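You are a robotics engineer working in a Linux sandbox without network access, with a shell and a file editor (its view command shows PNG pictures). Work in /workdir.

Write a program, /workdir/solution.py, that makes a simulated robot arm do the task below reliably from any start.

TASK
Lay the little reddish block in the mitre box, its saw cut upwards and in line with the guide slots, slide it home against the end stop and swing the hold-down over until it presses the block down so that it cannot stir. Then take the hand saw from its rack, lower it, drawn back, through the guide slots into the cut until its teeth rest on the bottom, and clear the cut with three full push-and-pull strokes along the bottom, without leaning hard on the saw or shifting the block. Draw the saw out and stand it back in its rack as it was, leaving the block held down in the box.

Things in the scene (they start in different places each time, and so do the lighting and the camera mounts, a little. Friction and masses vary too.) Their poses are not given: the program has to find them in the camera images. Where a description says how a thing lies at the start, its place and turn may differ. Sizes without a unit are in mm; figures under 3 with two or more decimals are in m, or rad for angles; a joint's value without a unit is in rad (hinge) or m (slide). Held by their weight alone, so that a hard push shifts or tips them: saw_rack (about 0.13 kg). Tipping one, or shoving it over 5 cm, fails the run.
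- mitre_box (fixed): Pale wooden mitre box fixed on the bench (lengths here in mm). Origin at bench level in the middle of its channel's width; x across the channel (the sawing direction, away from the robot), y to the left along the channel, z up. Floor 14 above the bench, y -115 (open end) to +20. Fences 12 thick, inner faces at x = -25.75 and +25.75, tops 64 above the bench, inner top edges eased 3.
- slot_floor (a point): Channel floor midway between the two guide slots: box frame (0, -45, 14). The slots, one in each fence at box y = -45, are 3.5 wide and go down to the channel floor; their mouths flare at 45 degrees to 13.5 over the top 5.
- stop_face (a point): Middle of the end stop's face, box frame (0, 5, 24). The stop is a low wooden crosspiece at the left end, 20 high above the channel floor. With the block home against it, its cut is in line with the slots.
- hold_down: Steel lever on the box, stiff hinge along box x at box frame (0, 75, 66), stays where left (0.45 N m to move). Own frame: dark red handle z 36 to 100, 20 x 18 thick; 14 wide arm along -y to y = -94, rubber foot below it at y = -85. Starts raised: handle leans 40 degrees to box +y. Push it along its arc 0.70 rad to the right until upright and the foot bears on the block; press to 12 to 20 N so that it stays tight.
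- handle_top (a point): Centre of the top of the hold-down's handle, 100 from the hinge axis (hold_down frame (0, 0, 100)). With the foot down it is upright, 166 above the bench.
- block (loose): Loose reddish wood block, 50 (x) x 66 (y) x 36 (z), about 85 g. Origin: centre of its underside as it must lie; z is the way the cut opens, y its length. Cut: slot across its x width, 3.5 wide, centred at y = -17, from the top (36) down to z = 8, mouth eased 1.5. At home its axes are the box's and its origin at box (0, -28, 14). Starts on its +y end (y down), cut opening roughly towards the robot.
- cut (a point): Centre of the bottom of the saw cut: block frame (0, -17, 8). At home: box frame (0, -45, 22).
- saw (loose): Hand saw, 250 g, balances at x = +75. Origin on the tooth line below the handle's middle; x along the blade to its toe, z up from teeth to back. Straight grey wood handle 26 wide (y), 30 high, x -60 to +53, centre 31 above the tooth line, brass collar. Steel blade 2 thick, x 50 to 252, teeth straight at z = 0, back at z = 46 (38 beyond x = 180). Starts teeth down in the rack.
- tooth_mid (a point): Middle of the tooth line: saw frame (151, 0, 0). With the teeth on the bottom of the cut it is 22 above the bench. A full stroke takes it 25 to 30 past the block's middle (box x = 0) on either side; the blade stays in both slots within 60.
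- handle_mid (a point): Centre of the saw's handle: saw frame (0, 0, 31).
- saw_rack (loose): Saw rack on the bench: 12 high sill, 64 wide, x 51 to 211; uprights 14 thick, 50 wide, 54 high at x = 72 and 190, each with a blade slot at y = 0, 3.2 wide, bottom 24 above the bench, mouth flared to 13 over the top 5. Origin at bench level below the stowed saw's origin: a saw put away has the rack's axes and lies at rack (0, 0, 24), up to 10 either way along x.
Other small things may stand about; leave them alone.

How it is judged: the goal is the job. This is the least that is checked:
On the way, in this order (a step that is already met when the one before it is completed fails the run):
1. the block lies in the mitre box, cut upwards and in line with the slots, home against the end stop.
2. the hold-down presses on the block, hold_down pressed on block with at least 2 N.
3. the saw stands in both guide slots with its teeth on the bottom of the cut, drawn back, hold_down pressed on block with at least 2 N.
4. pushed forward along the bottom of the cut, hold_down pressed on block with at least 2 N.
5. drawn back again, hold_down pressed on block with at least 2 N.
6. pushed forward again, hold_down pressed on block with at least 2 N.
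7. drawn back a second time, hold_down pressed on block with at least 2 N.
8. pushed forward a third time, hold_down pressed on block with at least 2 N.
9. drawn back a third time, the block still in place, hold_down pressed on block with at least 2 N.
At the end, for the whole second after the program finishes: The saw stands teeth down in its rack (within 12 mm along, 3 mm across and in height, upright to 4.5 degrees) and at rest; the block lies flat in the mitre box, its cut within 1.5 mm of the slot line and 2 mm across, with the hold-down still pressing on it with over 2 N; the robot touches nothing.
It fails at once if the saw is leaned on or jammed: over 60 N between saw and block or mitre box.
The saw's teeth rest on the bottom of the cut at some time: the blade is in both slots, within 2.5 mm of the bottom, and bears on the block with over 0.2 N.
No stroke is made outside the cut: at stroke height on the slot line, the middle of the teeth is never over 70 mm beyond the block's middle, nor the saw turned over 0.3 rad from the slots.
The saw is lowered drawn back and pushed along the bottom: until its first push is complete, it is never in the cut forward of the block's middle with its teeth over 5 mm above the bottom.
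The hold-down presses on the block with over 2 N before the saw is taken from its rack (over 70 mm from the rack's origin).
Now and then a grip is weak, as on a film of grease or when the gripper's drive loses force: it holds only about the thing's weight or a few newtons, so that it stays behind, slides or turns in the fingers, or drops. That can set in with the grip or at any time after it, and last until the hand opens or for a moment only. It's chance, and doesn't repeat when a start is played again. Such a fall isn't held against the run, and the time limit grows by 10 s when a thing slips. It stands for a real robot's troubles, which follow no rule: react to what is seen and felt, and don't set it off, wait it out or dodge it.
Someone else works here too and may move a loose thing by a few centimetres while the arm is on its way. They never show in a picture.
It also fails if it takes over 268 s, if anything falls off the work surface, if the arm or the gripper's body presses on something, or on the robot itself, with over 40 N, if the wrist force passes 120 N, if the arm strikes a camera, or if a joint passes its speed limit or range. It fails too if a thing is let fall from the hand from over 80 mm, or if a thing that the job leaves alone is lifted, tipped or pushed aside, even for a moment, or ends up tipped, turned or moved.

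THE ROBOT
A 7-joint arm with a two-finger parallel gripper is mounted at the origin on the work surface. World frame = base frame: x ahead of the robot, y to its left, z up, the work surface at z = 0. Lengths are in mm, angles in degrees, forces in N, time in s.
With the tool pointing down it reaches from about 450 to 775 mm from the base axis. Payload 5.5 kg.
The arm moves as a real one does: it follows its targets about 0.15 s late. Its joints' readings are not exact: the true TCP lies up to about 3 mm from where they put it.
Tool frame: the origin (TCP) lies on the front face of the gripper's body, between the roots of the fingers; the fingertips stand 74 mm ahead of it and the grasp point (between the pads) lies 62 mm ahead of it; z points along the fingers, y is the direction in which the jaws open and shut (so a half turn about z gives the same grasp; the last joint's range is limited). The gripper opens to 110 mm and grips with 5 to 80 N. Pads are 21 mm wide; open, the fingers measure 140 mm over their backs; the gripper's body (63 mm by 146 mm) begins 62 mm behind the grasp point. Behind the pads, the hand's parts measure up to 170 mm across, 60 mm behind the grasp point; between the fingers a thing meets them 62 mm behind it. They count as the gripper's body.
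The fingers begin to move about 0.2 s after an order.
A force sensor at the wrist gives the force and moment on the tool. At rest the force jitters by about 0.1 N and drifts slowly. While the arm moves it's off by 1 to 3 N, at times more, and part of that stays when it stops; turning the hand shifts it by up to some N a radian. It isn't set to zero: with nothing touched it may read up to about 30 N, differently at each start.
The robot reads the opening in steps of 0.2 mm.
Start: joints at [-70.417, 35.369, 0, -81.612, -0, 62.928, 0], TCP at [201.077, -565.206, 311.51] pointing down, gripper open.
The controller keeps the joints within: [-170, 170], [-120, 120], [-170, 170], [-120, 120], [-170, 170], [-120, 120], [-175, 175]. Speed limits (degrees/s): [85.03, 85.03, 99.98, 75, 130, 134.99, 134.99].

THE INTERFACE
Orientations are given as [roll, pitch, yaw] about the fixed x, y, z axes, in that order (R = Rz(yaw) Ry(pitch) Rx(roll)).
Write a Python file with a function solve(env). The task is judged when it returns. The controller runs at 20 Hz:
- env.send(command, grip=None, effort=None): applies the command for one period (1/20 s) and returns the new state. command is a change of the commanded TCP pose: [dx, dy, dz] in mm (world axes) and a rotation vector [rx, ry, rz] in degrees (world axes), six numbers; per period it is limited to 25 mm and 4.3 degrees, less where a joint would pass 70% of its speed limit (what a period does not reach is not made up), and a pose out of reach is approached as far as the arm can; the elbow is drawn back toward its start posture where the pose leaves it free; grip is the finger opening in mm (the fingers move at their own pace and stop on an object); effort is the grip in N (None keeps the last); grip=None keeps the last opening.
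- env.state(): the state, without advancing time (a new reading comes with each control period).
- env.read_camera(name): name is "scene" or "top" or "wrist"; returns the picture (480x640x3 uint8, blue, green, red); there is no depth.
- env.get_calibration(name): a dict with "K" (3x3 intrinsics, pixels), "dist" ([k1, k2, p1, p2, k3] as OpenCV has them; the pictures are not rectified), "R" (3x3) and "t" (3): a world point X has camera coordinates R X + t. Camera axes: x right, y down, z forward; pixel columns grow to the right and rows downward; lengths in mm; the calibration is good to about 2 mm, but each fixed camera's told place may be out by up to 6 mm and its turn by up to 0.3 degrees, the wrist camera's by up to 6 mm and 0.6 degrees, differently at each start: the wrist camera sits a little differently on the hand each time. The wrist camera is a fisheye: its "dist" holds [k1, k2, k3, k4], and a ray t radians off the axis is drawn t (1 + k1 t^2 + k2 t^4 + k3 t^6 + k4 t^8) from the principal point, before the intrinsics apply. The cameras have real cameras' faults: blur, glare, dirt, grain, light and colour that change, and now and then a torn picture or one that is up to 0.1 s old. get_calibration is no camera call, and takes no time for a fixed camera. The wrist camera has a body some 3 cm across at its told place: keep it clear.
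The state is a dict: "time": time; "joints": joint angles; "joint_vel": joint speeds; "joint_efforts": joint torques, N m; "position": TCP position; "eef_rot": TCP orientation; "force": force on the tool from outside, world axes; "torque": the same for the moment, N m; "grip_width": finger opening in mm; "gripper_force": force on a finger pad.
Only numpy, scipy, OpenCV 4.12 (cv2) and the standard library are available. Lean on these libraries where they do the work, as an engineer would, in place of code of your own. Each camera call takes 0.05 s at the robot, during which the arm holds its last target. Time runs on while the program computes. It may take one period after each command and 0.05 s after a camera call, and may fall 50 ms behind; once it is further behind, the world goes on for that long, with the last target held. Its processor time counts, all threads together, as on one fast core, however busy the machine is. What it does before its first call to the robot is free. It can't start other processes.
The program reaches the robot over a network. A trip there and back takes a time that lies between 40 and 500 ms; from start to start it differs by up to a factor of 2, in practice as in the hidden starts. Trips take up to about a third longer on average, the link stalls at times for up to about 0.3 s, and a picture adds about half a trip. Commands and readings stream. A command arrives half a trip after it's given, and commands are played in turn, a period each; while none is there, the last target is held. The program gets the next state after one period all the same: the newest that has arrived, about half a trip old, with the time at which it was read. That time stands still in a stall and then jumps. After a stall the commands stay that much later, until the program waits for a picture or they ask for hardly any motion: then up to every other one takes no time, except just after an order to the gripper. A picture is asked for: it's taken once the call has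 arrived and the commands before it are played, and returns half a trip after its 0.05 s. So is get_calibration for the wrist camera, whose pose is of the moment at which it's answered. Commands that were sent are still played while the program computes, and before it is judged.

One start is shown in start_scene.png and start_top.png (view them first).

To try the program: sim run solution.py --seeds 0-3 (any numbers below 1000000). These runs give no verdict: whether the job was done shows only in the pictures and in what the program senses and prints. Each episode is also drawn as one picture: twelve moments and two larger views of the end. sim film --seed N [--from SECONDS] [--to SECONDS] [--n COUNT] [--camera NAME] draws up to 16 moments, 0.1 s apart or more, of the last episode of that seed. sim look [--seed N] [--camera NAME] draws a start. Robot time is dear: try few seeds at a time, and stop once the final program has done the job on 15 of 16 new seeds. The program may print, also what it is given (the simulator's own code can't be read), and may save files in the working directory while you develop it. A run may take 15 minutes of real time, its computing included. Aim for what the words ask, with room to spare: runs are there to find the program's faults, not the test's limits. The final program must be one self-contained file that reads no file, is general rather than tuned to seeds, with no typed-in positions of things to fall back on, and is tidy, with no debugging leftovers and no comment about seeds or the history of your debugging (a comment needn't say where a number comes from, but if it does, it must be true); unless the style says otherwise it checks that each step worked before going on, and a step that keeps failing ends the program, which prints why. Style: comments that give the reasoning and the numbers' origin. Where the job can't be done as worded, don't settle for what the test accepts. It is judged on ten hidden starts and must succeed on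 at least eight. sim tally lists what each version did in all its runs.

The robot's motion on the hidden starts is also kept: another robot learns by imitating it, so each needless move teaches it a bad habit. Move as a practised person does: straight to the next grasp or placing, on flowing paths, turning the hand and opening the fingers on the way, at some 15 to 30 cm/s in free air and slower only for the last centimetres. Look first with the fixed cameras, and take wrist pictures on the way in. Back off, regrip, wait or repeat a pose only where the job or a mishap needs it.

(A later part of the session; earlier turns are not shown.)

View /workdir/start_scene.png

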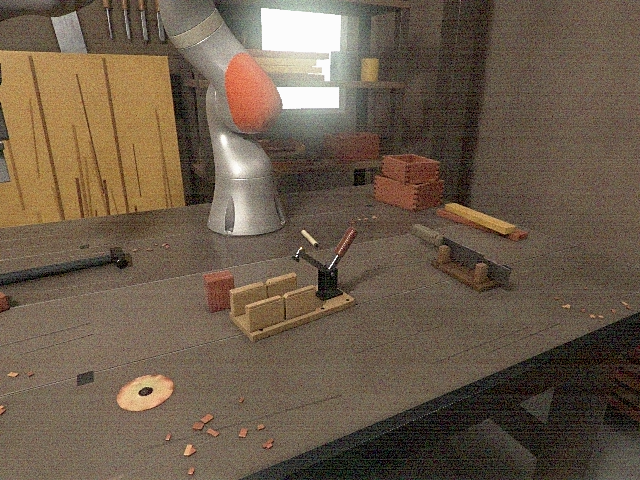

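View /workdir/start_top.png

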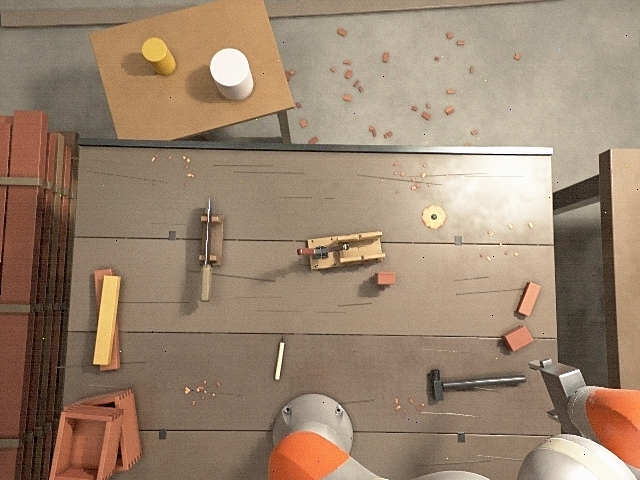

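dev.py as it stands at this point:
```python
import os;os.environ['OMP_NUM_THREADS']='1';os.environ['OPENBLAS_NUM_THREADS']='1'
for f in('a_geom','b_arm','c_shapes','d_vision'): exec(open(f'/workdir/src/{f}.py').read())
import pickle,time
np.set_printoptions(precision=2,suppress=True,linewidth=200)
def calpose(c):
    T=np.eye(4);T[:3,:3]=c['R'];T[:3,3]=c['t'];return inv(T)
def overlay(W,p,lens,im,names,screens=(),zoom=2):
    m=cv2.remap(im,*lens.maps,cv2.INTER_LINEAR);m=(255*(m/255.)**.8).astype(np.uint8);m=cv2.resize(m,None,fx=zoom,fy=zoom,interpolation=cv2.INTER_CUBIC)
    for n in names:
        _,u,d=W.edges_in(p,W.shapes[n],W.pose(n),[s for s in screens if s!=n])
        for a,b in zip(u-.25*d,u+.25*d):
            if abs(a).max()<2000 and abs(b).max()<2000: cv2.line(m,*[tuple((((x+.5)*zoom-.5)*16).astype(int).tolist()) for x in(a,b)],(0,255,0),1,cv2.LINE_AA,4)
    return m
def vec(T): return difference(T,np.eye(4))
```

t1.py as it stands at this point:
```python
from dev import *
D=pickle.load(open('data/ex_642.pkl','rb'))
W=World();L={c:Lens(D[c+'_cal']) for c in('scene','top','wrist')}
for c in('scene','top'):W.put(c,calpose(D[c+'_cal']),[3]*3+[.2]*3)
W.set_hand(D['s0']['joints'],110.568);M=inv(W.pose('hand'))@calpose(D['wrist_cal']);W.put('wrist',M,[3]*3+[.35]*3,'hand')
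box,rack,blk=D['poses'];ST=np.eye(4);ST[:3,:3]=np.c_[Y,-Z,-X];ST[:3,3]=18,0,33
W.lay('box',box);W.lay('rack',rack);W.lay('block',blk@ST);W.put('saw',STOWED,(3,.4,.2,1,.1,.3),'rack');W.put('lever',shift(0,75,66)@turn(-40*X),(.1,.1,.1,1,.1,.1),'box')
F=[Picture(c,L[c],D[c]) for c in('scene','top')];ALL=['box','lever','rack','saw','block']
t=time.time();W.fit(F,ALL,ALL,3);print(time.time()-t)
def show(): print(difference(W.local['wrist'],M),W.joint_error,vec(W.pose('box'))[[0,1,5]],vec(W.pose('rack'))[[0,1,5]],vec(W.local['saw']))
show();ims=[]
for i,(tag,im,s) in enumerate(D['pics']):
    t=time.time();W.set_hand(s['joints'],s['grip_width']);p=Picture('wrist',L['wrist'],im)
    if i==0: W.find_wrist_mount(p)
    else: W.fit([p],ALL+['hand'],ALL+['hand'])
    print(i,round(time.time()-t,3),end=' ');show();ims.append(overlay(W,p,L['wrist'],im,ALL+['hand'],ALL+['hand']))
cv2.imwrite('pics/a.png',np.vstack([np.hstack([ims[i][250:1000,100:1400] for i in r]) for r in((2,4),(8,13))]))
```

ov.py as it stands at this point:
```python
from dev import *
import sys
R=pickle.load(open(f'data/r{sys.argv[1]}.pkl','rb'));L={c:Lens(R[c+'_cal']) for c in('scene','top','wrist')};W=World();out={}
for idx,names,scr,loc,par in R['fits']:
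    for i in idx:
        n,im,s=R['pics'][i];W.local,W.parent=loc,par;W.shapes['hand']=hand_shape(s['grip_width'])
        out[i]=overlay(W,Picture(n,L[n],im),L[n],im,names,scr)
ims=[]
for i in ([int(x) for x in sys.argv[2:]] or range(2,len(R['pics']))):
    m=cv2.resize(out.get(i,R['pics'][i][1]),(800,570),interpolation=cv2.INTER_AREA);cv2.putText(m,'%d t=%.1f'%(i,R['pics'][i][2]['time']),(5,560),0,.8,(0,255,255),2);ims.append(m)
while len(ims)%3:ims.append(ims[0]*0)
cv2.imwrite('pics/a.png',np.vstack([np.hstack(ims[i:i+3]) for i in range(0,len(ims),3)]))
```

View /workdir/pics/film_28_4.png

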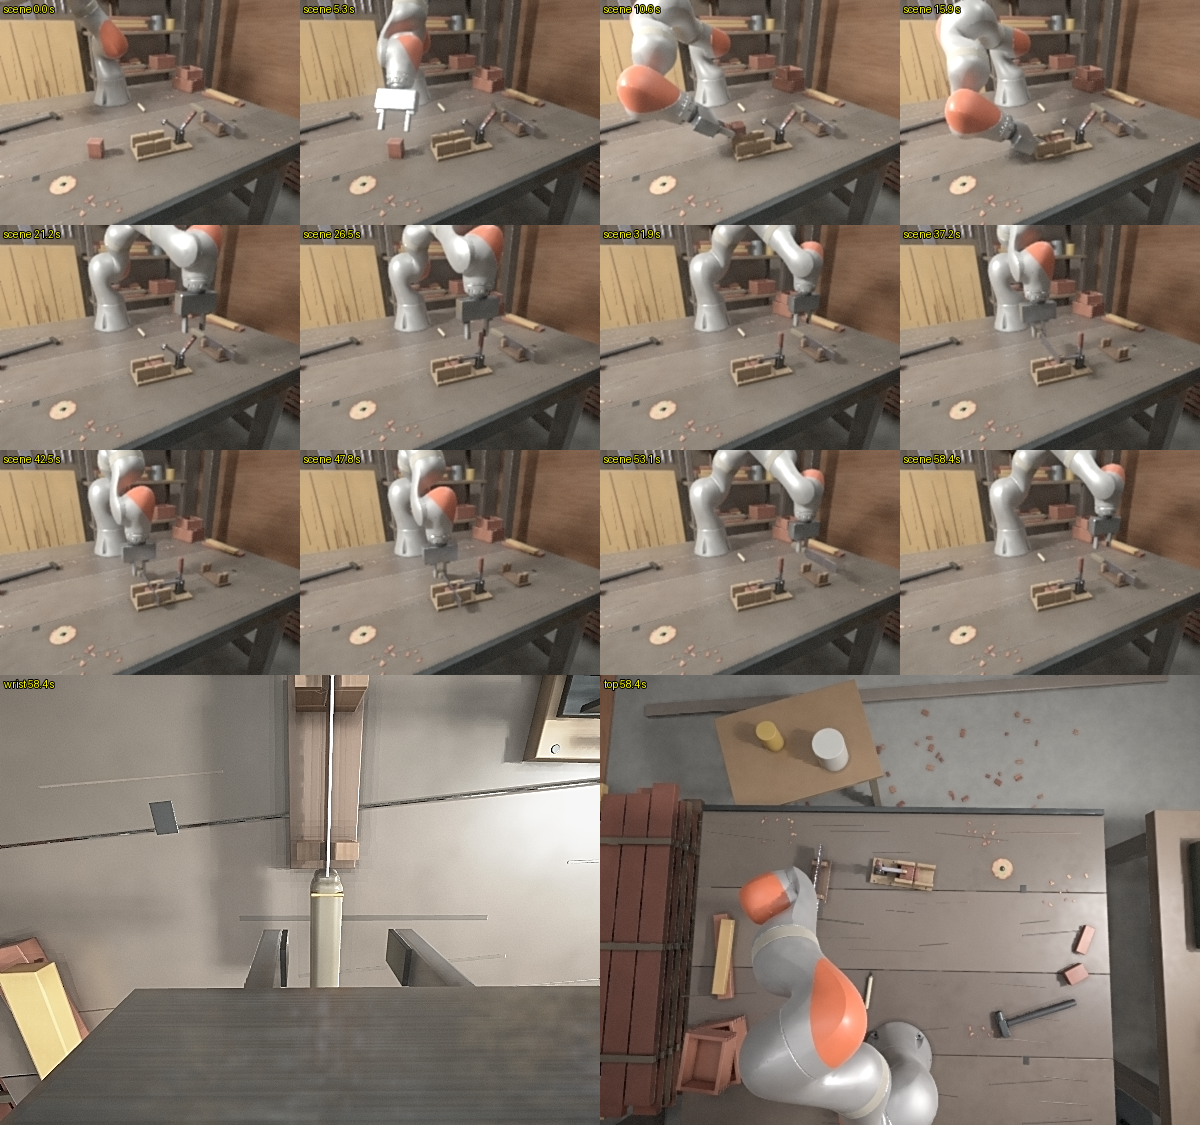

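```bash
cd /workdir; grep -o "ran ([0-9.]* s" log.txt | sort | tr '\n' ' '; cat > t4.py <<'E'
from dev import *
D=pickle.load(open('data/ex_642.pkl','rb'));L=Lens(D['wrist_cal']);R=pickle.load(open('data/r4.pkl','rb'))
W=World();W.set_hand(D['s0']['joints'],110.568);M=inv(W.pose('hand'))@calpose(D['wrist_cal']);W.put('wrist',moved(M,np.array([ 0.6,0.4,-4.69,0.08,-0.18,0.3])),[.3]*3+[.1]*3,'hand')
W.joint_error=np.array([ 0.1,0.06,0.04,0.01,0.07,-0.17,0.02])
W.lay('rack',D['poses'][1]);W.put('saw',STOWED,(5,.4,.2,1,.1,.3),'rack');W.shapes['saw']=Shape(SAW_SOLIDS[1:],5,SAW_SOLIDS[:1])
rec=[]
for i in(10,13,14,11,12):
    _,im,s=D['pics'][i];p=Picture('wrist',L,im);W.set_hand(s['joints'],s['grip_width'])
    sc,T=W.best_match([p],RACK,W.pose('rack'),grid(14 if i==10 else 1,.7),[-1,0,1],screens=['hand'])
    W.fit([p],['rack','saw'],['rack','saw','hand'],8,starts={'rack':T});print(vec(W.local['saw']));rec.append((p,im,dict(W.local)))
def ortho(p,im,f,xs,ys):
    g=np.stack(np.meshgrid(xs,ys),-1);u=W.project(p,apply(W.pose('saw'),f(g[...,0],g[...,1])));m=sample(cv2.remap(im,*L.maps,cv2.INTER_CUBIC),u,cv2.INTER_CUBIC)
    for x in range(-60,70,10): k=int((x-xs[0])*10);cv2.line(m,(k,0),(k,30),(0,255,0));cv2.putText(m,str(x),(k,45),0,.5,(0,255,0))
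    return m
xs=np.arange(-70,70,.1);ims=[]
for k,(p,im,loc) in enumerate(rec):
    sw=W.local['saw'];W.local=dict(loc);W.local['saw']=sw
    if k: ims.append(ortho(p,im,lambda a,b:np.stack([a,b,0*a+46],-1),xs,np.arange(-20,20,.1)))
cv2.imwrite('pics/a.png',np.vstack(ims))
E
python3 t4.py
```

View /workdir/pics/a.png

```text
ran (1.89 s ran (1.94 s ran (1.97 s ran (1.98 s ran (2.0 s ran (2.01 s ran (2.02 s ran (2.03 s ran (2.03 s ran (2.04 s ran (2.05 s ran (2.07 s ran (2.08 s ran (2.1 s ran (2.13 s ran (2.14 s ran (2.19 s ran (2.19 s ran (2.2 s ran (2.24 s ran (2.25 s ran (2.28 s ran (2.29 s ran (2.31 s [ 4.52 -0.   24.01  1.15 -0.    0.03]
[ 4.46  0.01 24.01  1.28 -0.01  0.02]
[ 4.51 -0.04 24.04  1.19 -0.05 -0.02]
[ 4.54  0.01 24.05  1.2  -0.05 -0.03]
[ 4.57  0.03 24.05  1.2  -0.05 -0.03]
```

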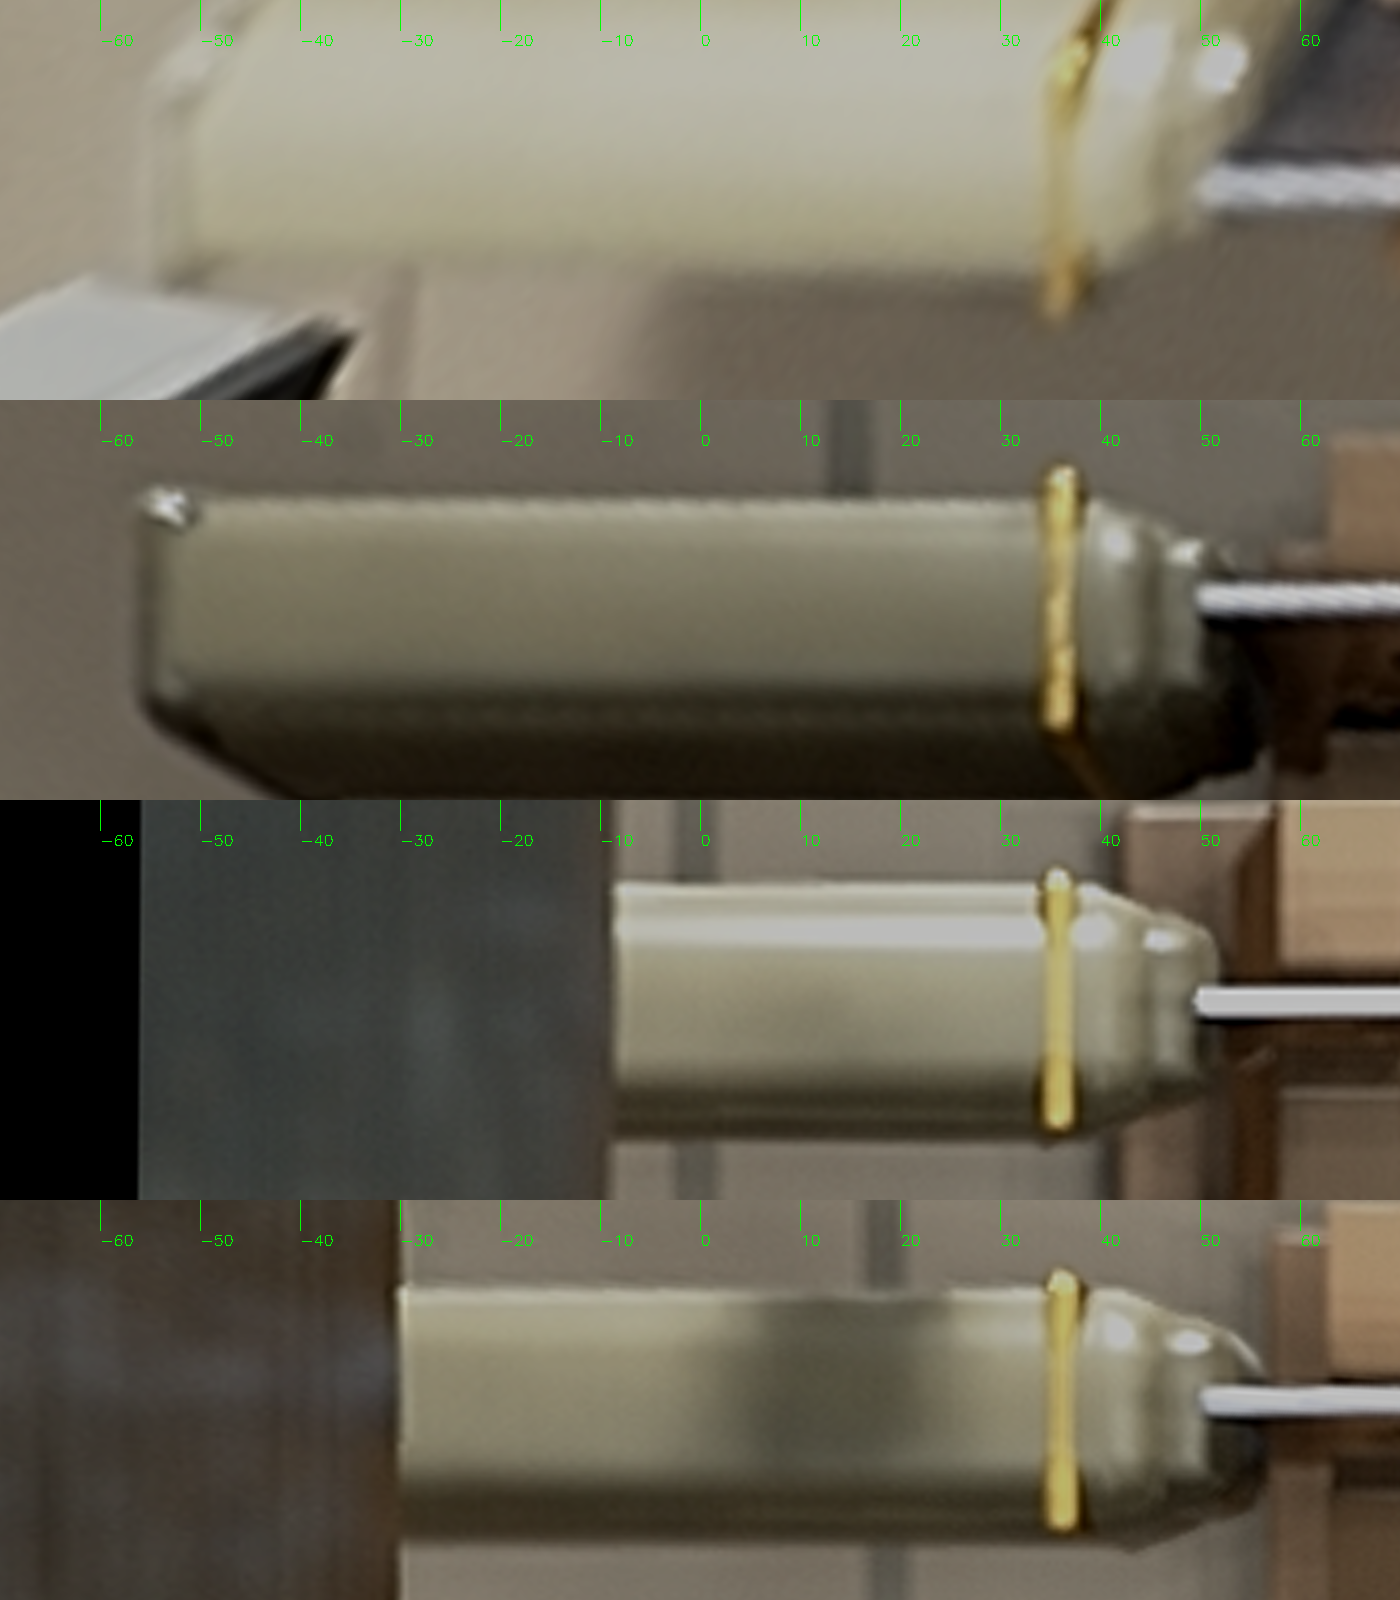

